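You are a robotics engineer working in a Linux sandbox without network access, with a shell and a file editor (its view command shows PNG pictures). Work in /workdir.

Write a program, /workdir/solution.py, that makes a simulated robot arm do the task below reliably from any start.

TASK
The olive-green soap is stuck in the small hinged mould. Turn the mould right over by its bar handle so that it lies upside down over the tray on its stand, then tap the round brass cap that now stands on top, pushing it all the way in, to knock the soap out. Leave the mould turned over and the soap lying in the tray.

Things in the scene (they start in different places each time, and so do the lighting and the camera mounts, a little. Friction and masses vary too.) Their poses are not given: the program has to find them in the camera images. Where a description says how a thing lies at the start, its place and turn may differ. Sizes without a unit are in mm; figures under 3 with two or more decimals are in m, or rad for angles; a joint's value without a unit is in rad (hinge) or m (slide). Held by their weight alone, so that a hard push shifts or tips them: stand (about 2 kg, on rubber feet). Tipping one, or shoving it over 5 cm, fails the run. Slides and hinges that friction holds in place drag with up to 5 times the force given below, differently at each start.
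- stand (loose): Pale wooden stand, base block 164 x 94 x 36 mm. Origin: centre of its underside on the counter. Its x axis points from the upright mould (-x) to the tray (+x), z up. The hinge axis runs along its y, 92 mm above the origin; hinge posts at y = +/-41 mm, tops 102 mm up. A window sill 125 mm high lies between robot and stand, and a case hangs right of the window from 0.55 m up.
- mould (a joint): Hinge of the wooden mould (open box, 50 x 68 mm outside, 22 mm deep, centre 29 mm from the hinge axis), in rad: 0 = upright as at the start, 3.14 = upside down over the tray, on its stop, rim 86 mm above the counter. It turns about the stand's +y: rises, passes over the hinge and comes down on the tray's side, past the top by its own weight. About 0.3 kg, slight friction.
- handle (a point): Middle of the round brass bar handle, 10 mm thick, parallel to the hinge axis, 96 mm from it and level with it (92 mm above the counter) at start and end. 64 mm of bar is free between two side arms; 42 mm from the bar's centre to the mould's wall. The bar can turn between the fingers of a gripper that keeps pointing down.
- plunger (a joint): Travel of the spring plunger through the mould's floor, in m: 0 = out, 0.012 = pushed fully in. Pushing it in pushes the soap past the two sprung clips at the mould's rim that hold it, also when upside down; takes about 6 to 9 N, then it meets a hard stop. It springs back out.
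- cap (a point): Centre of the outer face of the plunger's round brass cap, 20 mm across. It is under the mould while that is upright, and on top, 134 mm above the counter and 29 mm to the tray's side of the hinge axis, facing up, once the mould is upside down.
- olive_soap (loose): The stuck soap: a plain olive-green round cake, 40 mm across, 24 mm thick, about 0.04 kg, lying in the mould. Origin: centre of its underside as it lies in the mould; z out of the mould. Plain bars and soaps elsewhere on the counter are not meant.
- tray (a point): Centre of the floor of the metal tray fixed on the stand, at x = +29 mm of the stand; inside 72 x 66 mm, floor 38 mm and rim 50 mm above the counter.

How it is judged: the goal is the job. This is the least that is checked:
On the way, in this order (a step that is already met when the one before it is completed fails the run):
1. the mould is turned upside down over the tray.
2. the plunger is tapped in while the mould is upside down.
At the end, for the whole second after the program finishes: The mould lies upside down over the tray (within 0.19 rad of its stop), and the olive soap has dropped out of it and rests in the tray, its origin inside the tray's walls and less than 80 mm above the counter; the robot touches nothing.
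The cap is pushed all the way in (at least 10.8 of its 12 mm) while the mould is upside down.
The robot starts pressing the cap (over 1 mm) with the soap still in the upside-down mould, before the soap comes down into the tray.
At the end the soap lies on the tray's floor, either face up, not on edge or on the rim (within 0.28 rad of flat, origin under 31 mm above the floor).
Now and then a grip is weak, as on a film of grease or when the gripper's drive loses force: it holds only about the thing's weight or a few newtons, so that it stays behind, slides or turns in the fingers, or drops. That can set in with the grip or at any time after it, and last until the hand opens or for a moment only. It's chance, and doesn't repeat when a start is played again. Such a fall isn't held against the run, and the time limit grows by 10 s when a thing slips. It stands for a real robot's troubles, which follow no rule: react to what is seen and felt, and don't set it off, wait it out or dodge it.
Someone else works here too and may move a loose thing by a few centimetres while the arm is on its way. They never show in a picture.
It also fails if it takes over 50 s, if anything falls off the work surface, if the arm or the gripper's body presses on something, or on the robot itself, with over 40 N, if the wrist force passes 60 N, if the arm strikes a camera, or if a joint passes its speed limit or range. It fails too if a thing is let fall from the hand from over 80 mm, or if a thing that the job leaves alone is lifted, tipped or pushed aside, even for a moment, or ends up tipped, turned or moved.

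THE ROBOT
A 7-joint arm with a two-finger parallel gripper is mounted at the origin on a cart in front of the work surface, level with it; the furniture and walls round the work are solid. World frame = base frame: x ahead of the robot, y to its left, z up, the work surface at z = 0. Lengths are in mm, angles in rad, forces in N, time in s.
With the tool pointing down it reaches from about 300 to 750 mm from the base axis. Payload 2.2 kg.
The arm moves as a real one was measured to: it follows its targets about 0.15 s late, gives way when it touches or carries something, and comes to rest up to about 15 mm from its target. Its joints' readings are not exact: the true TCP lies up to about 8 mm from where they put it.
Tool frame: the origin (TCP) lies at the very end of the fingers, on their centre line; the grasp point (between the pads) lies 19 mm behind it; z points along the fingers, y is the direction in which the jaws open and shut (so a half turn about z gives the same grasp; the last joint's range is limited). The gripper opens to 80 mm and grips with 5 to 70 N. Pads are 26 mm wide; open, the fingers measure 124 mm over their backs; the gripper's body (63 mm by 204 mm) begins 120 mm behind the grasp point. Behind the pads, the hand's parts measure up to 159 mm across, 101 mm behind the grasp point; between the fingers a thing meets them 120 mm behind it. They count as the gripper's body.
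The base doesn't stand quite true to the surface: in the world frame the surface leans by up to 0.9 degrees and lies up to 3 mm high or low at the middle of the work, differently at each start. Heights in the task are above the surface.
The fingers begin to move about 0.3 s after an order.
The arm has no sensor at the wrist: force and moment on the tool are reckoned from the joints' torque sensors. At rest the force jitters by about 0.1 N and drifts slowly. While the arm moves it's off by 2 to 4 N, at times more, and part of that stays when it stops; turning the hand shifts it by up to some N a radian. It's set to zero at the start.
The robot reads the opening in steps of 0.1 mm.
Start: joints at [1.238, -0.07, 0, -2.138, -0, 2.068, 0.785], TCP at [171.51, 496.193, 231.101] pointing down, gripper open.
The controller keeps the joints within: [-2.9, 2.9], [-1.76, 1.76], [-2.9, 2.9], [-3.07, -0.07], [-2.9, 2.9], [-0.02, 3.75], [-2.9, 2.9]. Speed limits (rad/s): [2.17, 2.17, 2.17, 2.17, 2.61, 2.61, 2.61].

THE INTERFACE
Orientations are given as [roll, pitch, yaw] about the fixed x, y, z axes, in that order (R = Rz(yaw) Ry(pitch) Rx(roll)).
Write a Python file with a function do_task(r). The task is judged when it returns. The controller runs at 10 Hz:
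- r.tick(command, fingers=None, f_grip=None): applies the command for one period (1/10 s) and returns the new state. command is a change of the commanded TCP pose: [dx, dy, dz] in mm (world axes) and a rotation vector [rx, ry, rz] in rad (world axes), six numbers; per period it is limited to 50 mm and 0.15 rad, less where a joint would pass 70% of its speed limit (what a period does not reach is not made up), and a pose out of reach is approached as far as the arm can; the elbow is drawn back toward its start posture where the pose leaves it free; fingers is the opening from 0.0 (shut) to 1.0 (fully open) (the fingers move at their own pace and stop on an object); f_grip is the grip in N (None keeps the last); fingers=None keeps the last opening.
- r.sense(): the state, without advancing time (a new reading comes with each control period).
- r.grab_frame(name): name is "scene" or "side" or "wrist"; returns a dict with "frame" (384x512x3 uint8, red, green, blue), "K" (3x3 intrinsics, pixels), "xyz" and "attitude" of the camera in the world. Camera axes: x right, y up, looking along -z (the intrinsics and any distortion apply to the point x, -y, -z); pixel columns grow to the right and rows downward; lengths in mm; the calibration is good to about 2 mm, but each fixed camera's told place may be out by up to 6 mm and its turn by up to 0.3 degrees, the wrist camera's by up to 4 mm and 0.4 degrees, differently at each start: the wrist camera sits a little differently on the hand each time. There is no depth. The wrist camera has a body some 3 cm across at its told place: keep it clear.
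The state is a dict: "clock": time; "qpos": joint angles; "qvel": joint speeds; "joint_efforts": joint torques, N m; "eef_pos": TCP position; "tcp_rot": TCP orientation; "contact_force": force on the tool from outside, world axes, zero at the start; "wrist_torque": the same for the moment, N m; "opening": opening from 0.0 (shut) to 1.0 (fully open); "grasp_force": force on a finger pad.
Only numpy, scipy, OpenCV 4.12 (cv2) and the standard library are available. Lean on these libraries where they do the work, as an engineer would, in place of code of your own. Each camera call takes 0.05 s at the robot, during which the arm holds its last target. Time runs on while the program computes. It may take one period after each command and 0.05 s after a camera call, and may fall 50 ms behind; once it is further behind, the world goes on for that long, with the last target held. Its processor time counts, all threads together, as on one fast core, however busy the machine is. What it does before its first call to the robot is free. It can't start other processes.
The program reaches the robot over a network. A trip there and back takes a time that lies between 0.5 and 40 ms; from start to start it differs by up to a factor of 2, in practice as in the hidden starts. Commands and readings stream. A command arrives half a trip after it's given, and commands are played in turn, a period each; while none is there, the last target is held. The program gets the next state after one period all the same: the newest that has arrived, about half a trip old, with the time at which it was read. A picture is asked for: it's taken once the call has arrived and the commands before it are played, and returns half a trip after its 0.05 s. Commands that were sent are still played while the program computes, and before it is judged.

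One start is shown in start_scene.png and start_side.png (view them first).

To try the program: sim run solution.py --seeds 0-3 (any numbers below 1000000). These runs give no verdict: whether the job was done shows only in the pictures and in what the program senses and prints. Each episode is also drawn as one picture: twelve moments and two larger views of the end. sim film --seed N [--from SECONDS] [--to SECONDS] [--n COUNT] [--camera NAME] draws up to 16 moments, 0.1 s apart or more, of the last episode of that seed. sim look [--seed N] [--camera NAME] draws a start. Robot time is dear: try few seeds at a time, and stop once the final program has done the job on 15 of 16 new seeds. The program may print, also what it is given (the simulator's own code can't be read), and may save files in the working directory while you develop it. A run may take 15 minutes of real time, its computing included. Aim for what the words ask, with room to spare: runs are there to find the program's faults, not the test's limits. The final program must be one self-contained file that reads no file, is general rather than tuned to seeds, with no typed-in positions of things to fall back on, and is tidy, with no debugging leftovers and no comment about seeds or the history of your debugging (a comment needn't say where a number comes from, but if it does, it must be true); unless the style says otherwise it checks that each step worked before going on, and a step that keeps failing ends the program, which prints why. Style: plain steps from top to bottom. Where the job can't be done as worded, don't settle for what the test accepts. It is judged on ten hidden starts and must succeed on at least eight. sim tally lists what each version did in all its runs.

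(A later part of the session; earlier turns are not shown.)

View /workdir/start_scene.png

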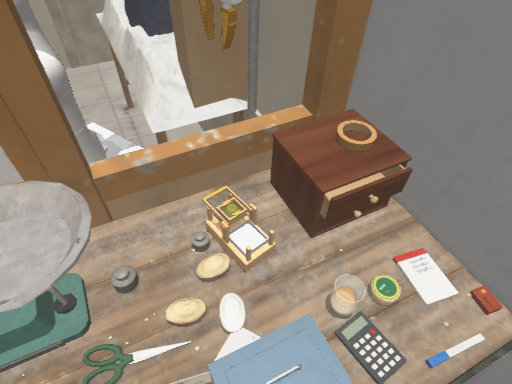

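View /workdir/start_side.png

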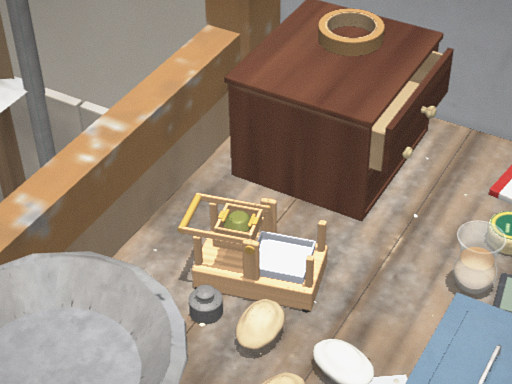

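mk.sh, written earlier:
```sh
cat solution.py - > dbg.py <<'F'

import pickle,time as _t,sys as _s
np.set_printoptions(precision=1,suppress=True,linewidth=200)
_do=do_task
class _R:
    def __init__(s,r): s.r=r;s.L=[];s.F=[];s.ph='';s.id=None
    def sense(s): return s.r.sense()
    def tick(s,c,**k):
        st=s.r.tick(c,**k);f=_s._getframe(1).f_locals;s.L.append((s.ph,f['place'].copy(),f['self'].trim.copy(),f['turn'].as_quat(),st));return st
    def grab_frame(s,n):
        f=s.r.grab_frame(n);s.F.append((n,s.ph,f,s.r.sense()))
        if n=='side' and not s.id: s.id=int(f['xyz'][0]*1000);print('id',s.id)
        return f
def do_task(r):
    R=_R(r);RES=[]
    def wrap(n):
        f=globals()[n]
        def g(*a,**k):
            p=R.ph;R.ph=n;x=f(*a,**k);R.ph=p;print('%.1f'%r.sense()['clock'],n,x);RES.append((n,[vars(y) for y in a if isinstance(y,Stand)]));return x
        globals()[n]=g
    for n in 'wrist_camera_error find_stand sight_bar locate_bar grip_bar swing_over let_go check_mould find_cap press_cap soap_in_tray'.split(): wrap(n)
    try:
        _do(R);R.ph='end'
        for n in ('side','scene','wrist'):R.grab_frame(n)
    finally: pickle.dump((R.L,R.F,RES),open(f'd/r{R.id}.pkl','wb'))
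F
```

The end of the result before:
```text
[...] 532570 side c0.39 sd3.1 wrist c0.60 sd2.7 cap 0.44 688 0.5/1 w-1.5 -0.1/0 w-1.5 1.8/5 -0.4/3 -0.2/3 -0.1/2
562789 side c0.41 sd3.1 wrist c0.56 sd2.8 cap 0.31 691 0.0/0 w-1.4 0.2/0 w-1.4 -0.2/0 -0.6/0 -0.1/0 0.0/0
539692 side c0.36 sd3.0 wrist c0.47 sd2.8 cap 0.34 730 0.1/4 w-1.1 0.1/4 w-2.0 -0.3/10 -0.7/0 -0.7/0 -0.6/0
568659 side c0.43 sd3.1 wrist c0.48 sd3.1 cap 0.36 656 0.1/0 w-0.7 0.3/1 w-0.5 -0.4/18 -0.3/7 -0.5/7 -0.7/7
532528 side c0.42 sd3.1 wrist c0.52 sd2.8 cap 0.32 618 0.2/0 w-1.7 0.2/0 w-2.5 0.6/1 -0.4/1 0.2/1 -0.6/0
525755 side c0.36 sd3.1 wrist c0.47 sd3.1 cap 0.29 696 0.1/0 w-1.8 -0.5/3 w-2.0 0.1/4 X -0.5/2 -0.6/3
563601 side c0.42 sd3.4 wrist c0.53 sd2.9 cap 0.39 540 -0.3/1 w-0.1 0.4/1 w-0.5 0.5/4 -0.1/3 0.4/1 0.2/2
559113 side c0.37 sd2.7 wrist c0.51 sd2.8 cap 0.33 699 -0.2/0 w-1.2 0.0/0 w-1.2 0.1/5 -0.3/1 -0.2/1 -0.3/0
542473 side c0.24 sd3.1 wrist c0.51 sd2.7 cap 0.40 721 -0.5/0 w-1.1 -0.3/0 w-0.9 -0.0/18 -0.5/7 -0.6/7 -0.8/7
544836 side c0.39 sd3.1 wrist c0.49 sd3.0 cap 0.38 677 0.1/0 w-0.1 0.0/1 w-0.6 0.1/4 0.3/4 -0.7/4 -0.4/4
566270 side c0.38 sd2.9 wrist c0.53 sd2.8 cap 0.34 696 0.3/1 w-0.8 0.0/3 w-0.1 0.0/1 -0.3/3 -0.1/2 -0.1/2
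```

```bash
cd /workdir; python3 - <<'E'
from u import *
import solution as S
class A:
    def __init__(s,o):s.o=o
    def look(s,n):return S.View(s.o)
T=[];cm=lambda x:cv2.applyColorMap(np.uint8(np.clip(x,0,1)*255),cv2.COLORMAP_JET)
def add(f,st,c):
    v=S.View(f);g=lambda im:v.from_above(im,st,c,60)
    T.append(cv2.resize(np.vstack([g(f['frame'][...,::-1].copy()),cm(g(v.yellow)/.8)]),None,fx=2,fy=2,interpolation=0))
for i in (568659,542473):
    L,F,RES=pickle.load(open(f'd/r{i}.pkl','rb'));st=S.find_stand(A(F[1][2]));add(F[1][2],st,S.handle(0))
    for f in [f for n,ph,f,s in F if ph=='check_mould'][:2]:
        a=S.see_angle(S.View(f),st);add(f,st,S.handle(a));b=S.find_bar(S.View(f),st,a,12);print(np.degrees(a),st.local(b.middle)-S.handle(a),b.length)
for i in (562293,568057):
    L,F,RES=pickle.load(open(f'd/r{i}.pkl','rb'));st=S.Stand(**[r for r in RES if r[0]=='find_cap'][0][1][0])
    f=[f for n,ph,f,s in F[1:] if ph=='' and n=='wrist'][0];add(f,st,S.CAP);print(st.local(S.find_cap(S.View(f),st))-S.CAP)
cv2.imwrite('m.png',np.hstack(T))
E
```

View /workdir/m.png

```text
164.0 [-0.24 18.   -0.  ] 70.00010833740234
179.0 [ 5.73  3.38 -0.  ] 63.376795730590814
164.0 [ 0.31 18.02  0.  ] 71.99977981567383
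177.0 [5.86 2.07 0.  ] 62.127571945190425
[0.56 0.5  0.  ]
[ 4.9  1.5 -0. ]
```

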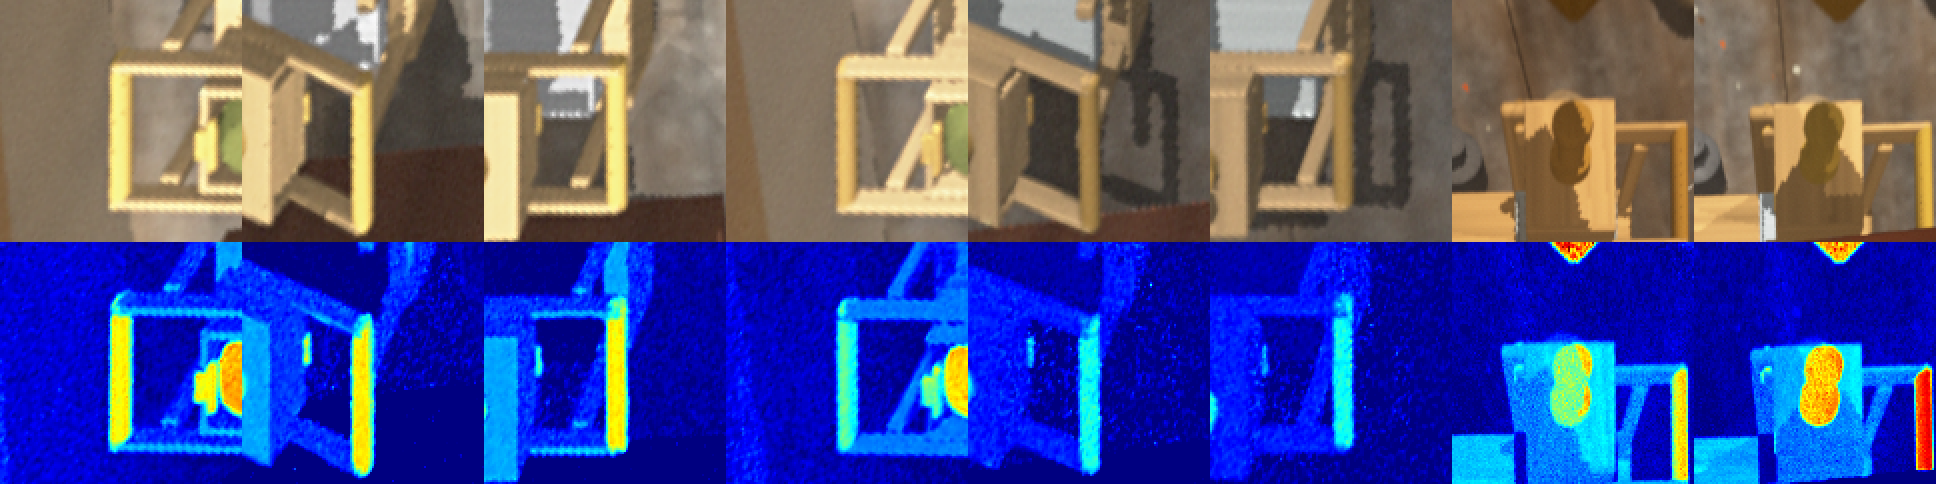

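```bash
cd /workdir; python3 - <<'E'
from ed import *
e=Ed()
e.r('border = 45','border = 60')
e.r('miss.min() < 11','miss.min() < 16')
e.r('radians(147)','radians(142)')
e.r('contrast < 0.15 or','contrast < 0.08 or');e.r('contrast < 0.16 or len(points) < 200:','contrast < 0.13 or len(points) < 200 or abs(points).max() == reach:')
e.r('def look_again(arm, seen, angle):','def look_again(arm, seen, angle):')
e.r('''    moved = np.linalg.norm(now.world(points) - seen.world(points), axis=1).max() > 9
''','''    tolerance = 10 if np.sin(angle) < 0.1 else 20       # off the stops, the angle is less sure
    moved = np.linalg.norm(now.world(points) - seen.world(points), axis=1).max() > tolerance
''')
e.save()
E
python3 t10.py; sim run solution.py --seeds 100-107
```

```text
518313 side c0.34 sd3.0 wrist c0.50 sd2.8 cap 0.30 701 0.1/0 w-1.6 -0.4/0 w-1.6 0.0/4 0.0/1 -0.0/2 -0.0/1
562293 side c0.27 sd2.6 wrist c0.49 sd2.8 cap 0.17 711 0.6/1 w-0.4 0.5/2 w0.2 none -0.1/2 -0.4/3 -0.2/3
561592 side c0.45 sd3.1 wrist c0.53 sd2.8 cap 0.35 607 -0.1/0 w-1.3 0.2/0 w-1.4 -0.2/2 -0.3/2 0.1/2 0.0/2
545909 side c0.43 sd3.1 wrist c0.54 sd2.9 cap 0.37 655 -0.4/2 w-1.6 0.2/1 w-1.4 0.7/2 -0.3/2 -0.1/2 -0.1/2
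528095 side c0.38 sd3.4 wrist c0.54 sd2.9 cap 0.33 594 -0.7/4 w-2.3 -0.6/1 w-2.2 -0.7/2 -0.8/1 -0.8/1 -0.8/1
547881 side c0.33 sd3.1 wrist c0.53 sd2.8 cap 0.33 603 -0.1/1 w-1.1 -0.1/1 w-1.0 0.2/5 0.3/3 0.1/3 0.8/3
561093 side c0.36 sd3.0 wrist c0.53 sd2.8 cap 0.31 590 -0.3/1 w-1.3 0.3/0 w-1.3 -0.5/2 0.2/3 0.1/2 0.1/2
533036 side c0.38 sd3.2 wrist c0.55 sd3.0 cap 0.39 682 -0.1/1 w-1.5 0.0/1 w-1.0 0.0/2 -0.1/2 -0.5/5 0.1/4
552953 side c0.26 sd3.2 wrist c0.46 sd2.8 cap 0.35 705 1.0/2 w-0.8 0.7/1 w-1.6 0.3/4 0.1/3 0.8/2 0.4/1
546242 side c0.36 sd3.1 wrist c0.54 sd2.9 cap 0.31 615 0.2/1 w-0.4 0.2/1 w-1.0 0.9/2 1.1/1 0.5/1 1.1/1
556916 side c0.41 sd3.1 wrist c0.52 sd2.9 cap 0.33 561 0.2/0 w-1.5 0.4/1 w-0.5 0.4/4 0.3/3 -0.0/3 0.0/3
568057 side c0.40 sd3.1 wrist c0.51 sd2.9 cap 0.26 654 0.4/1 w-0.7 -0.1/0 w-1.2 0.2/7 -0.7/5 -0.3/5 -0.1/5
532570 side c0.39 sd3.1 wrist c0.60 sd2.7 cap 0.44 688 0.5/1 w-1.5 -0.1/0 w-1.5 1.3/3 -0.4/3 -0.2/3 -0.1/2
562789 side c0.41 sd3.1 wrist c0.56 sd2.8 cap 0.31 691 0.0/0 w-1.4 0.2/0 w-1.4 -0.2/0 -0.6/0 -0.1/0 0.0/0
539692 side c0.39 sd2.8 wrist c0.47 sd2.8 cap 0.34 730 0.1/4 w-1.1 0.1/4 w-2.0 X -0.7/0 -0.7/0 -0.6/0
568659 side c0.43 sd3.1 wrist c0.48 sd3.1 cap 0.36 656 0.1/0 w-0.7 0.3/1 w-0.5 -0.1/11 -0.3/7 -0.5/7 -0.7/7
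532528 side c0.42 sd3.1 wrist c0.52 sd2.8 cap 0.32 618 0.2/0 w-1.2 0.2/0 w-2.6 0.9/2 -0.4/1 0.1/0 -0.5/1
525755 side c0.36 sd3.1 wrist c0.47 sd3.1 cap 0.29 696 0.1/0 w-1.8 -0.5/3 w-2.0 -0.3/4 X -0.5/2 -0.6/3
563601 side c0.42 sd3.4 wrist c0.53 sd2.9 cap 0.39 540 -0.3/1 w-0.1 0.4/1 w-0.5 0.2/4 -0.1/3 0.4/1 0.2/2
559113 side c0.37 sd2.7 wrist c0.51 sd2.8 cap 0.33 699 -0.2/0 w-1.2 0.0/0 w-1.2 -0.3/3 -0.3/1 -0.2/1 -0.3/0
542473 side c0.24 sd3.1 wrist c0.51 sd2.7 cap 0.40 721 -0.5/0 w-1.1 -0.3/0 w-0.9 0.2/10 -0.5/7 -0.6/7 -0.8/7
544836 side c0.39 sd3.1 wrist c0.49 sd3.0 cap 0.38 677 0.1/0 w-0.1 0.0/1 w-0.6 0.1/4 0.3/4 -0.7/4 -0.4/4
566270 side c0.38 sd2.9 wrist c0.53 sd2.8 cap 0.34 696 0.3/1 w-0.8 0.0/3 w-0.1 0.0/1 -0.3/3 -0.1/2 -0.1/2
seed 100: ran (29.91 s)
  peaks (forces smoothed over 0.04 s; joint_speed as a share of its limit): {'wrist_N': 18.21, 'joint_speed': 0.32}
  printed:
    done: the mould is turned over and the soap lies in the tray
seed 101: ran (28.97 s)
  peaks (forces smoothed over 0.04 s; joint_speed as a share of its limit): {'wrist_N': 18.6, 'joint_speed': 0.33}
  printed:
    done: the mould is turned over and the soap lies in the tray
seed 102: ran (28.36 s)
  peaks (forces smoothed over 0.04 s; joint_speed as a share of its limit): {'wrist_N': 17.81, 'joint_speed': 0.33}
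  printed:
    done: the mould is turned over and the soap lies in the tray
seed 103: ran (30.0 s)
  peaks (forces smoothed over 0.04 s; joint_speed as a share of its limit): {'wrist_N': 17.97, 'joint_speed': 0.32}
  printed:
    done: the mould is turned over and the soap lies in the tray
seed 104: stopped at 2.30 s: the arm or the gripper's body pressed on something with over 40 N (arm wrist2 on shopfront_c0) (2.3 s)
  peaks (forces smoothed over 0.04 s; joint_speed as a share of its limit): {'wrist_N': 4.61, 'joint_speed': 0.32}
seed 105: ran (29.0 s)
  peaks (forces smoothed over 0.04 s; joint_speed as a share of its limit): {'wrist_N': 18.92, 'joint_speed': 0.33}
  printed:
    done: the mould is turned over and the soap lies in the tray
seed 106: ran (48.09 s)
  peaks (forces smoothed over 0.04 s; joint_speed as a share of its limit): {'wrist_N': 16.05, 'joint_speed': 0.33}
  printed:
    the cap did not go all the way in
    the cap did not go all the way in
    the cap did not go all the way in
    the cap did not go all the way in
    stopped: the soap could not be knocked out
seed 107: ran (29.6 s)
  peaks (forces smoothed over 0.04 s; joint_speed as a share of its limit): {'wrist_N': 19.76, 'joint_speed': 0.32}
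  printed:
    done: the mould is turned over and the soap lies in the tray
seed 100 drawn, picture: /workdir/pics/film_51_100.png
seed 101 drawn, picture: /workdir/pics/film_51_101.png
seed 102 drawn, picture: /workdir/pics/film_51_102.png
seed 103 drawn, picture: /workdir/pics/film_51_103.png
seed 104 drawn, picture: /workdir/pics/film_51_104.png
seed 105 drawn, picture: /workdir/pics/film_51_105.png
seed 106 drawn, picture: /workdir/pics/film_51_106.png
seed 107 drawn, picture: /workdir/pics/film_51_107.png
8 run
```

View /workdir/pics/film_51_104.png

View /workdir/pics/film_51_106.png

```bash
cd /workdir; sh mk.sh; sim run dbg.py --seeds 104,106 | head -50
```

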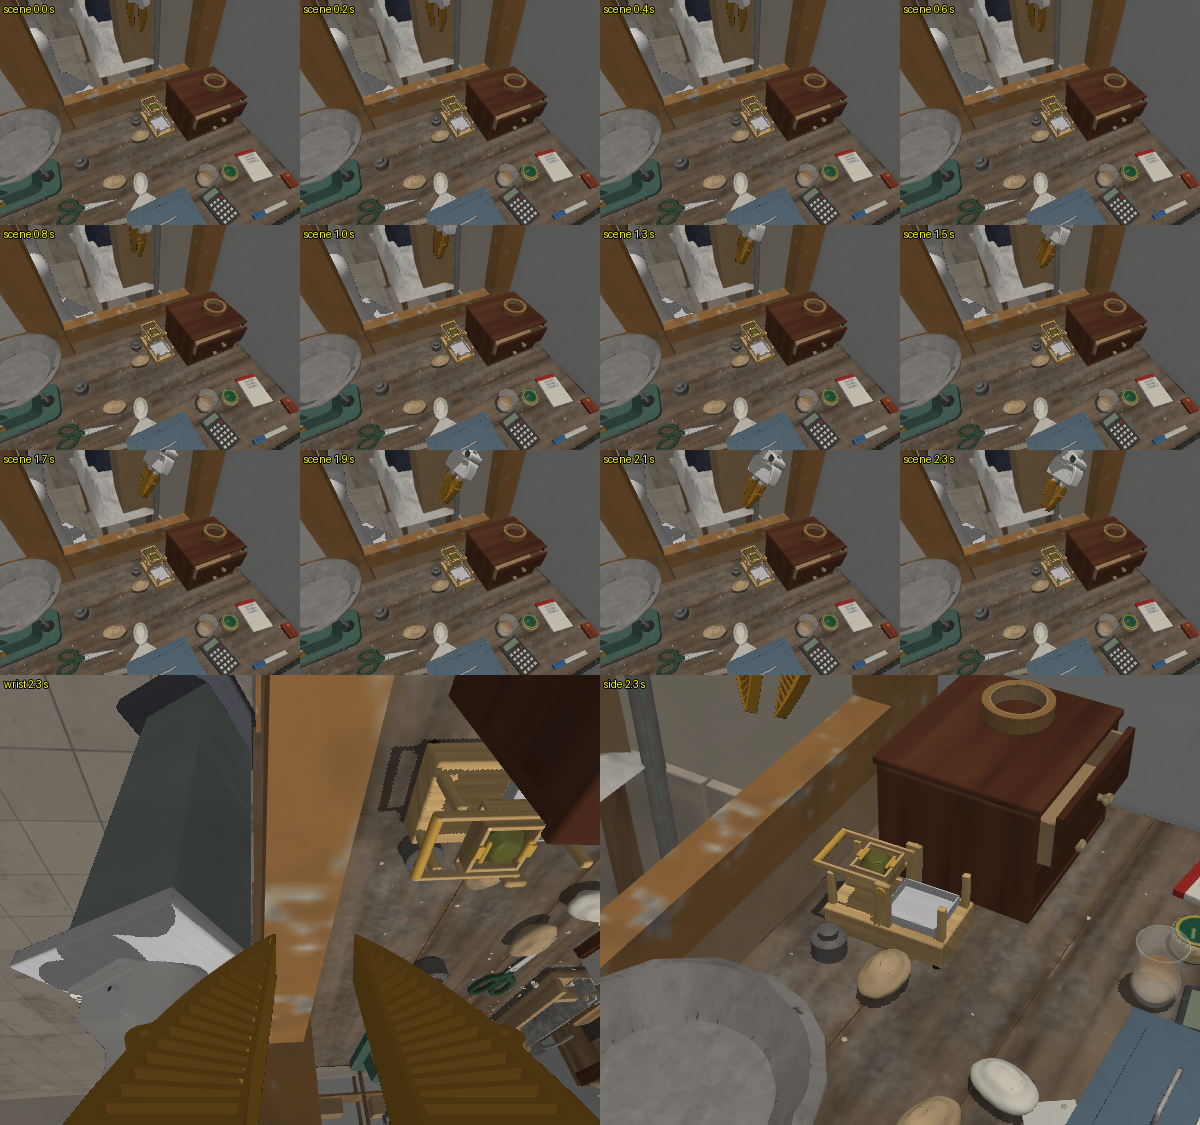

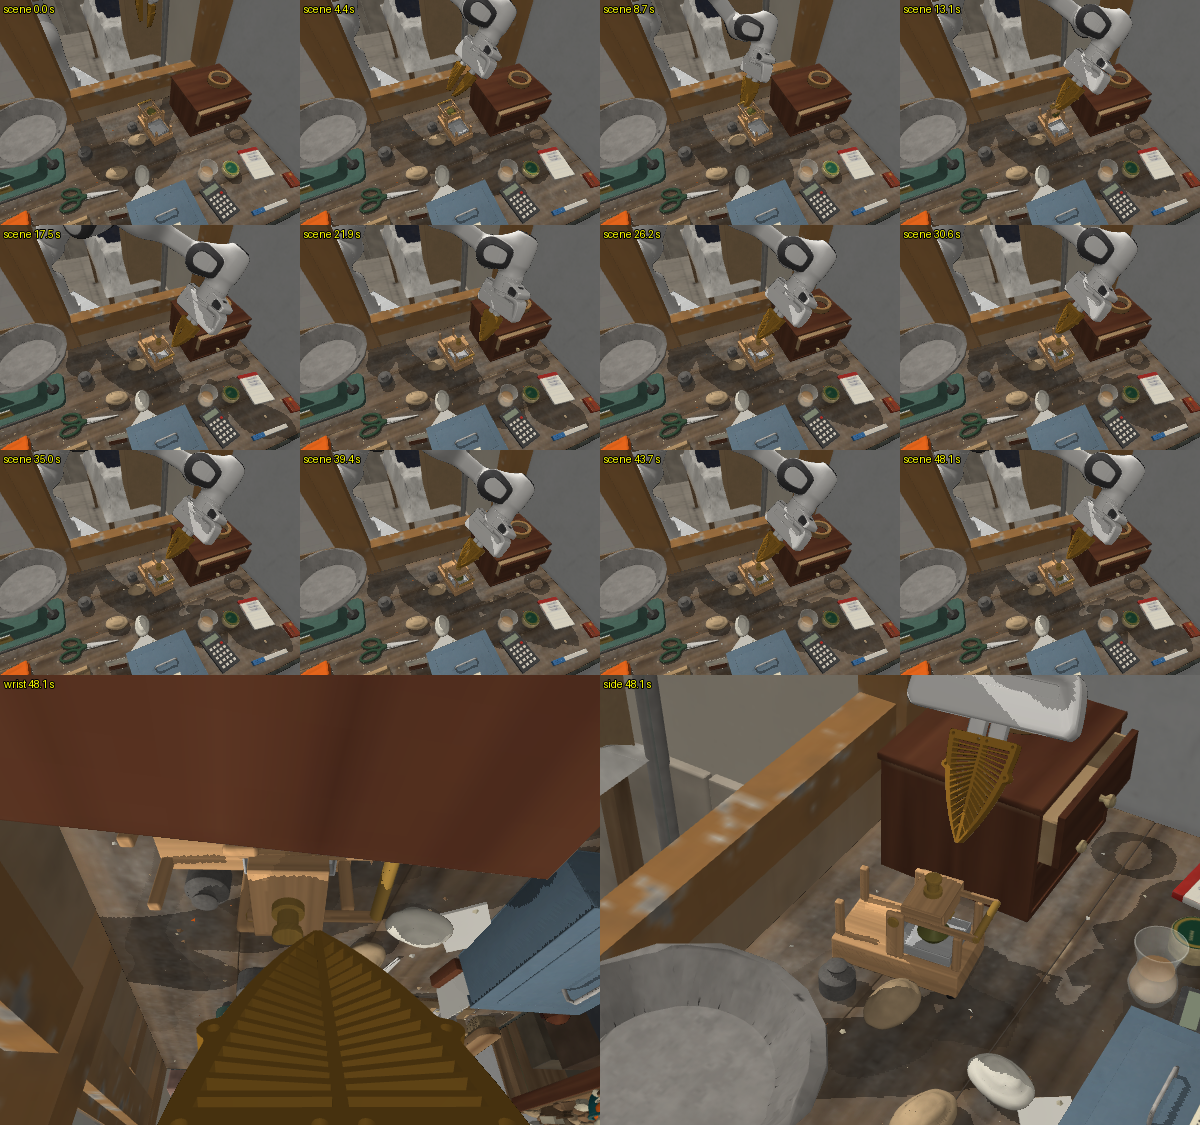

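```text
seed 104: stopped at 2.30 s: the arm or the gripper's body pressed on something with over 40 N (arm wrist2 on shopfront_c0) (2.3 s)
  peaks (forces smoothed over 0.04 s; joint_speed as a share of its limit): {'wrist_N': 4.61, 'joint_speed': 0.32}
  printed:
    0.1 wrist_camera_error [3.6 0.8 1.4]
    id 568126
    0.1 find_stand [539.2 142.    0. ]@-27.8
seed 106: ran (48.34 s)
  peaks (forces smoothed over 0.04 s; joint_speed as a share of its limit): {'wrist_N': 16.05, 'joint_speed': 0.33}
  printed:
    0.1 wrist_camera_error [4.2 3.2 1.6]
    id 547930
    0.2 find_stand [552.1  71.8   0. ]@-23.3
    3.5 sight_bar [11.  16.7  0. ]
    5.8 sight_bar [ 7.2 15.6  0. ]
    5.8 locate_bar ([552.1  71.8   0. ]@-23.3, array([ 7.2, 15.6,  0. ]))
    10.1 grip_bar True
    14.7 swing_over None
    16.6 let_go None
    16.7 check_mould ([552.1  71.8   0. ]@-23.3, np.float64(3.1066860685499065))
      push exp 98.7 low 86.0 stop 93.63930582772895 xy [-3.2 -0.1 18. ] [-0.2  0.1 17. ]
    22.2 check_mould ([552.1  71.8   0. ]@-23.3, np.float64(3.0892327760299634))
    22.2 seat_mould ([552.1  71.8   0. ]@-23.3, array([ 7.2, 15.6, -1.2]))
    24.1 find_cap [593.2  66.2 132.8]
      push exp 140.5 low 120.5 stop None xy [ 8.4 -1.1 10. ] [4.1 0.3 4.6]
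    28.6 press_cap False
    the cap did not go all the way in
    30.4 find_cap [593.2  66.2 132.8]
      push exp 140.5 low 120.5 stop None xy [ 8.6 -0.6 13.5] [4.8 0.5 6.3]
    34.7 press_cap False
    the cap did not go all the way in
    36.5 find_cap [593.2  66.2 132.8]
      push exp 140.5 low 120.5 stop None xy [ 8.3 -1.  12.2] [ 4.7 -1.   4.9]
    40.8 press_cap False
    the cap did not go all the way in
    42.5 find_cap [593.2  66.2 132.8]
      push exp 140.5 low 120.5 stop None xy [ 8.8 -0.8 13.1] [4.7 1.3 6.2]
    46.8 press_cap False
    the cap did not go all the way in
    stopped: the soap could not be knocked out
seed 104 drawn, picture: /workdir/pics/film_53_104.png
seed 106 drawn, picture: /workdir/pics/film_53_106.png
2 run
```

```bash
cd /workdir; python3 - <<'E'
from u import *
import solution as S,os
W=S.WINDOW.inv()
for fn in sorted(glob.glob('d/r*.pkl'),key=os.path.getmtime)[-14:]:
    L,F,RES=pickle.load(open(fn,'rb'));P=[]
    for *_,s in L[:34]:
        T=fk(s['qpos']);P.append(np.r_[W.apply(T[6][:3,3]-30*T[6][:3,2])])
    P=np.array(P);d=np.hypot(np.maximum(np.maximum(160-P[:,0],P[:,0]-253),0),670-P[:,1]);print(fn,d.min().round(),P[d.argmin()].round(),P[-1].round())
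E
python3 v.py 547930 grip_bar press_cap | cut -c1-112| sed -n 1,78p; sim film --seed 106 --from 25.6 --to 27.8 --n 8 --camera wrist
```

View /workdir/m.png

```text
d/r568057.pkl 129.0 [285. 545. 526.] [343. 560. 495.]
d/r532570.pkl 134.0 [287. 541. 529.] [376. 546. 510.]
d/r562789.pkl 127.0 [282. 547. 525.] [423. 579. 485.]
d/r539692.pkl 154.0 [280. 518. 505.] [374. 518. 481.]
d/r568659.pkl 139.0 [270. 532. 519.] [378. 540. 491.]
d/r532528.pkl 122.0 [282. 551. 534.] [423. 585. 502.]
d/r525755.pkl 130.0 [270. 541. 536.] [353. 555. 506.]
d/r563601.pkl 122.0 [267. 549. 536.] [443. 582. 499.]
d/r559113.pkl 50.0 [153. 620. 506.] [397. 604. 475.]
d/r542473.pkl 82.0 [128. 595. 497.] [331. 561. 447.]
d/r544836.pkl 59.0 [142. 614. 504.] [339. 591. 471.]
d/r566270.pkl 78.0 [134. 596. 498.] [269. 578. 450.]
d/r568126.pkl 45.0 [143. 628. 508.] [143. 628. 508.]
d/r547930.pkl 61.0 [141. 611. 504.] [357. 585. 464.]
grip_ 5.9 [486.3 142.4 138.9] [-3.   1.5 -1.3] tr [ 0.2  3.8 -1.1] F [-0.2 -0.8  0.8] 40.0 clr 21 70 67
grip_ 6.0 [486.4 142.5 139. ] [-2.6  1.7 -0.8] tr [ 0.7  3.5 -0.8] F [-0.4 -0.8  0.7] 40.0 clr 21 71 67
grip_ 6.1 [486.5 142.8 139.1] [-2.   2.2  0.2] tr [ 1.3  3.2 -0.6] F [ 0.1 -1.2  0.7] 40.0 clr 21 71 67
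grip_ 6.2 [486.3 143.4 139. ] [-1.5  3.1  1.4] tr [ 1.7  2.9 -0.4] F [ 0.3 -1.1  0.1] 37.3 clr 21 71 67
grip_ 6.3 [485.8 144.9 138.9] [-1.  5.  3.] tr [ 2.2  2.4 -0.3] F [ 0.5 -0.9 -0.1] 31.2 clr 21 71 68
grip_ 6.4 [485.4 145.5 138.2] [-0.5  6.   4. ] tr [ 2.7  1.7 -0.3] F [ 0.6 -0.6  0.1] 30.2 clr 22 69 67
grip_ 6.5 [485.2 144.8 135.8] [0.2 5.7 3.3] tr [ 3.1  0.7 -0.4] F [ 0.6 -0.1 -0.3] 30.1 clr 22 66 65
grip_ 6.6 [485.1 143.5 132.5] [1.1 4.8 1.7] tr [ 3.4 -0.2 -0.3] F [-0.3  0.2  0. ] 29.9 clr 23 61 61
grip_ 6.7 [485.1 141.9 129.3] [2.1 3.6 0.2] tr [ 3.6 -0.9 -0. ] F [-0.1  0.2  0.2] 29.9 clr 23 56 58
grip_ 6.8 [485.  140.4 127. ] [ 2.9  2.5 -0.3] tr [ 3.6 -1.4  0.5] F [0.3 1.2 0.9] 29.9 clr 23 53 55
grip_ 6.9 [484.4 139.2 125.7] [3.2 1.7 0. ] tr [ 3.4 -1.7  1.2] F [0.6 0.  0.5] 29.9 clr 23 50 54
grip_ 7.0 [483.3 138.3 124.9] [3.1 1.2 1. ] tr [ 3.1 -1.8  1.8] F [1.  0.3 0.2] 29.9 clr 23 49 53
grip_ 7.1 [482.  137.6 124.1] [2.7 0.9 1.9] tr [ 2.9 -1.9  2.3] F [ 1.1 -0.1  0.6] 29.9 clr 23 48 52
grip_ 7.2 [480.6 136.8 123. ] [2.4 0.5 2.6] tr [ 2.8 -1.9  2.5] F [0.6 0.2 0.7] 29.9 clr 23 47 51
grip_ 7.3 [479.4 136.1 121.7] [2.  0.2 2.9] tr [ 2.7 -1.9  2.7] F [0.3 0.8 0.4] 29.9 clr 24 45 50
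grip_ 7.4 [478.2 135.5 120.1] [1.8 0.  3.1] tr [ 2.7 -1.8  2.8] F [ 0.3  0.7 -0.1] 29.9 clr 24 44 49
grip_ 7.5 [477.1 135.  118.4] [ 1.6 -0.1  3.1] tr [ 2.7 -1.6  2.8] F [ 0.5  1.3 -0.5] 29.9 clr 24 43 47
grip_ 7.6 [476.  134.5 116.7] [ 1.5 -0.2  3.1] tr [ 2.7 -1.4  2.9] F [ 0.8  0.6 -0.2] 29.9 clr 25 42 47
grip_ 7.7 [475.1 134.1 114.9] [0.5 1.9 5.6] tr [ 2.8 -1.3  3. ] F [ 1.6  1.1 -0.4] 29.9 clr 25 41 46
grip_ 7.8 [474.2 133.4 112.8] [-1.1  4.8  9.3] tr [ 2.9 -1.1  3. ] F [ 1.6  0.9 -0.6] 29.9 clr 26 40 45
grip_ 7.9 [473.5 131.4 109.5] [-2.4  6.5 11.7] tr [ 2.9 -0.9  3.2] F [ 1.7  1.3 -0.6] 29.9 clr 26 38 45
grip_ 8.0 [472.8 128.6 105.7] [-3.8  7.3 13.6] tr [ 3.1 -0.7  3.1] F [ 0.7  1.1 -0.4] 29.9 clr 26 35 44
grip_ 8.1 [472.7 124.7 101.7] [-4.6  7.1 15.3] tr [ 3.6 -0.7  2.8] F [ 1.1  0.9 -0.3] 29.9 clr 25 31 44
grip_ 8.2 [473.  120.3  97.5] [-4.7  5.5 15.5] tr [ 4.1 -0.7  2.1] F [ 1.   0.8 -0.5] 29.9 clr 24 27 41
grip_ 8.3 [473.6 116.4  92.7] [-4.5  3.3 13.5] tr [ 4.8 -0.5  1.1] F [0.9 0.8 0.2] 29.9 clr 24 22 37
grip_ 8.4 [474.4 113.7  87.7] [-3.8  1.6  9.9] tr [ 5.4 -0.3 -0. ] F [ 0.4  1.2 -0.3] 29.9 clr 23 17 32
grip_ 8.5 [475.3 112.5  83.5] [-2.9  0.4  5.8] tr [ 6.  -0.1 -1.1] F [ 0.7  0.5 -0.2] 29.9 clr 23 14 28
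grip_ 8.6 [475.8 112.3  80.5] [-2.4  0.1  2.8] tr [ 6.5  0.  -1.8] F [ 0.1 -0.1 -0.3] 29.9 clr 24 12 25
grip_ 8.7 [475.9 112.5  79.1] [-2.3  0.3  1.4] tr [ 7.  -0.  -2.3] F [-0.2 -0.  -0.1] 29.9 clr 24 11 23
grip_ 8.8 [476.  112.6  78.8] [-2.2  0.4  1.1] tr [ 7.4 -0.1 -2.6] F [-0.3 -0.4  0.1] 29.9 clr 24 11 23
grip_ 8.9 [476.  112.6  78.7] [-2.2  0.4  1. ] tr [ 7.8 -0.1 -2.8] F [-0.2 -0.4 -0. ] 29.9 clr 24 11 23
grip_ 9.0 [476.  112.5  78.6] [-2.2  0.3  0.8] tr [ 8.2 -0.2 -3. ] F [-0.3 -0.4  0. ] 29.9 clr 24 11 23
grip_ 9.1 [476.3 112.4  78.4] [-2.   0.3  0.6] tr [ 8.6 -0.3 -3.1] F [-0.5 -0.4  0.1] 29.9 clr 24 11 23
grip_ 9.2 [476.7 112.4  78.1] [-1.5  0.3  0.4] tr [ 8.9 -0.3 -3.2] F [-0.6 -0.4 -0. ] 29.9 clr 24 10 22
grip_ 9.3 [477.3 112.5  77.8] [-1.   0.4  0.1] tr [ 9.2 -0.4 -3.3] F [-0.7 -0.2 -0. ] 29.9 clr 24 10 22
grip_ 9.4 [477.8 112.6  77.5] [-0.5  0.5 -0.2] tr [ 9.2 -0.4 -3.3] F [-0.7 -0.6 -0.1] 29.9 clr 25 9 22
grip_ 9.5 [478.2 112.7  77.3] [-0.   0.6 -0.4] tr [ 9.2 -0.4 -3.3] F [-0.9 -0.6 -0.2] 29.9 clr 25 9 21
grip_ 9.6 [478.4 112.8  77.1] [ 0.2  0.7 -0.6] tr [ 9.2 -0.4 -3.3] F [-0.8 -0.7 -0.2] 27.3 clr 25 9 21
grip_ 9.7 [478.6 112.9  77. ] [ 0.4  0.8 -0.7] tr [ 9.2 -0.4 -3.3] F [-0.6 -0.6 -0.3] 18.5 clr 25 8 21
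grip_ 9.8 [476.9 113.6  75.7] [-1.3  1.5 -2. ] tr [ 9.2 -0.4 -3.3] F [-8.   3.  -0.1] 8.7 clr 25 10 20
grip_ 9.9 [476.6 113.9  75.4] [-1.7  1.7 -2.3] tr [ 8.4 -0.  -3.6] F [-4.8  0.2  2.5] 7.3 clr 26 10 20
grip_ 10.0 [476.6 113.9  75.4] [-1.7  1.7 -2.3] tr [ 8.2  0.  -3.7] F [-4.7  0.4  2.6] 7.3 clr 26 10 20
grip_ 10.1 [476.6 113.9  75.4] [-1.7  1.7 -2.3] tr [ 8.   0.1 -3.8] F [-4.7  0.4  2.6] 7.3 clr 26 10 19
press 24.2 [584.7  61.1 176.6] [-2.9 -0.9  3.4] tr [-4.9 -7.   7. ] F [ 0.9 -0.5 -1.8] 0.5 clr 38 65 78
press 24.3 [584.3  61.  176.4] [-3.8 -0.6  5.5] tr [-4.4 -6.8  6.6] F [ 1.2 -0.6 -1.5] 0.5 clr 38 64 78
press 24.4 [583.5  60.6 175.8] [-5.4 -0.4  8.3] tr [-3.8 -6.6  6.3] F [ 0.8 -1.1 -1. ] 0.5 clr 38 64 77
press 24.5 [582.3  59.9 174.7] [-7.4 -0.6 10.7] tr [-3.1 -6.3  5.8] F [ 0.7 -1.  -1.3] 0.5 clr 38 62 75
press 24.6 [581.3  58.9 173. ] [-8.9 -1.1 11.3] tr [-2.1 -6.   5.2] F [-0.1 -0.7 -0.9] 0.5 clr 38 60 73
press 24.7 [581.6  58.2 170.6] [-8.9 -1.6 10.1] tr [-0.7 -5.6  4.2] F [-0.5 -0.8 -0.8] 0.5 clr 37 58 71
press 24.8 [582.4  57.8 168.6] [-8.2 -2.1  8.1] tr [ 0.7 -5.3  3. ] F [-1.2  0.  -0.6] 0.5 clr 37 56 70
press 24.9 [583.6  57.6 167.2] [-6.9 -2.2  6.7] tr [ 2.2 -4.8  1.7] F [-1.2  0.8 -0.3] 0.5 clr 37 55 69
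press 25.0 [584.8  57.7 165.9] [-5.7 -2.2  5.4] tr [ 3.4 -4.4  0.5] F [-0.8  0.7 -0.2] 0.5 clr 38 54 68
press 25.1 [585.8  57.7 164.7] [-4.7 -2.1  4.2] tr [ 4.4 -4.  -0.4] F [-0.9  0.6 -0. ] 0.5 clr 38 53 67
press 25.2 [586.6  57.8 163.6] [-3.9 -2.1  3.1] tr [ 5.3 -3.7 -1.2] F [-0.8  0.7  0.2] 0.5 clr 38 52 66
press 25.3 [587.4  57.8 162.6] [-3.1 -2.1  2.1] tr [ 6.  -3.3 -1.8] F [-0.5  0.4  0.1] 0.5 clr 38 51 65
press 25.4 [588.   57.7 161.8] [-2.5 -2.1  1.3] tr [ 6.5 -2.9 -2.1] F [-0.5 -0.1 -0. ] 0.5 clr 38 51 65
press 25.5 [588.6  57.8 161.4] [-2.  -2.1  0.9] tr [ 7.  -2.5 -2.4] F [-0.6 -0.4 -0.3] 0.5 clr 38 51 64
press 25.6 [589.1  57.9 161.2] [-1.4 -1.9  0.7] tr [ 7.3 -2.1 -2.5] F [-0.8 -0.2 -0. ] 0.5 clr 38 50 64
press 25.7 [589.6  58.1 161.1] [-0.9 -1.7  0.6] tr [ 7.6 -1.8 -2.6] F [-0.7 -0.4 -0.2] 0.5 clr 38 51 64
press 25.8 [590.1  58.3 161.1] [-0.5 -1.5  3.1] tr [ 7.8 -1.5 -2.8] F [-0.8 -0.3 -0.4] 0.5 clr 38 51 64
press 25.9 [590.5  58.5 160.7] [-0.1 -1.4  5.2] tr [ 7.8 -1.2 -2.9] F [-1.1 -0.4 -0.3] 0.5 clr 38 50 64
press 26.0 [590.9  58.6 159. ] [ 0.4 -1.2  5.9] tr [ 7.9 -1.  -2.9] F [-0.7 -0.3 -0.1] 0.5 clr 39 49 62
press 26.1 [591.4  58.7 156.2] [ 0.8 -1.1  5.7] tr [ 7.8 -0.7 -3.1] F [-0.6  0.2  0.1] 0.5 clr 39 46 59
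press 26.2 [591.8  58.8 153.4] [ 1.3 -1.1  5.3] tr [ 7.6 -0.5 -3.2] F [-0.3  0.  -0.2] 0.5 clr 40 43 56
press 26.3 [592.2  58.8 150.8] [ 1.7 -1.1  5.3] tr [ 7.4 -0.3 -3.3] F [-0.5 -0.  -0.7] 0.5 clr 40 40 54
press 26.4 [592.6  58.9 148.6] [ 2.1 -1.   5.6] tr [ 7.1 -0.1 -3.3] F [-0.6  0.2 -1. ] 0.5 clr 41 38 52
press 26.5 [593.   58.9 146.6] [ 2.5 -0.9  6.1] tr [ 6.7  0.  -3.4] F [-0.8  0.2 -1. ] 0.5 clr 41 36 49
press 26.6 [593.4  59.  144.4] [ 2.9 -0.8  6.4] tr [ 6.3  0.2 -3.6] F [-0.9 -0.3 -0.4] 0.5 clr 42 33 47
press 26.7 [593.4  59.  142.3] [ 2.9 -0.9  6.7] tr [ 5.8  0.4 -3.9] F [-1.3 -0.5  0. ] 0.5 clr 42 31 45
press 26.8 [593.4  58.9 140.3] [ 2.9 -1.   7.3] tr [ 5.2  0.5 -4.2] F [-0.7 -0.3  1.2] 0.5 clr 42 29 43
press 26.9 [593.4  58.9 138.7] [ 2.8 -1.   8.2] tr [ 5.2  0.5 -4.2] F [-0.4  0.1  1.4] 0.5 clr 42 28 41
press 27.0 [593.4  58.8 136.8] [ 2.9 -1.   8.7] tr [ 5.2  0.5 -4.2] F [-0.1  0.5  1.7] 0.5 clr 42 26 40
press 27.1 [593.4  58.8 134.5] [ 2.9 -1.   9. ] tr [ 5.2  0.5 -4.2] F [0.1 0.5 1.5] 0.5 clr 42 24 37
press 27.2 [593.4  58.8 131.5] [ 2.9 -1.1  8.5] tr [ 5.2  0.5 -4.2] F [0.8 0.7 1.4] 0.5 clr 43 21 34
press 27.3 [593.6  58.8 129.3] [ 3.1 -1.1  8.8] tr [ 5.2  0.5 -4.2] F [1.1 1.2 5.5] 0.5 clr 43 19 32
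press 27.4 [593.6  58.8 129.2] [ 3.1 -1.  11.2] tr [ 5.2  0.5 -4.2] F [0.9 0.9 6.1] 0.5 clr 43 19 32
press 27.5 [593.7  58.8 128.9] [ 3.2 -1.  13.3] tr [ 5.2  0.5 -4.2] F [ 1.5 -0.1  3.8] 0.5 clr 43 19 32
press 27.6 [597.6  59.5 125.1] [ 7.  -0.4 12.1] tr [ 5.2  0.5 -4.2] F [2.4 0.6 3.7] 0.5 clr 43 16 30
picture: /workdir/pics/part_4_106.png
```

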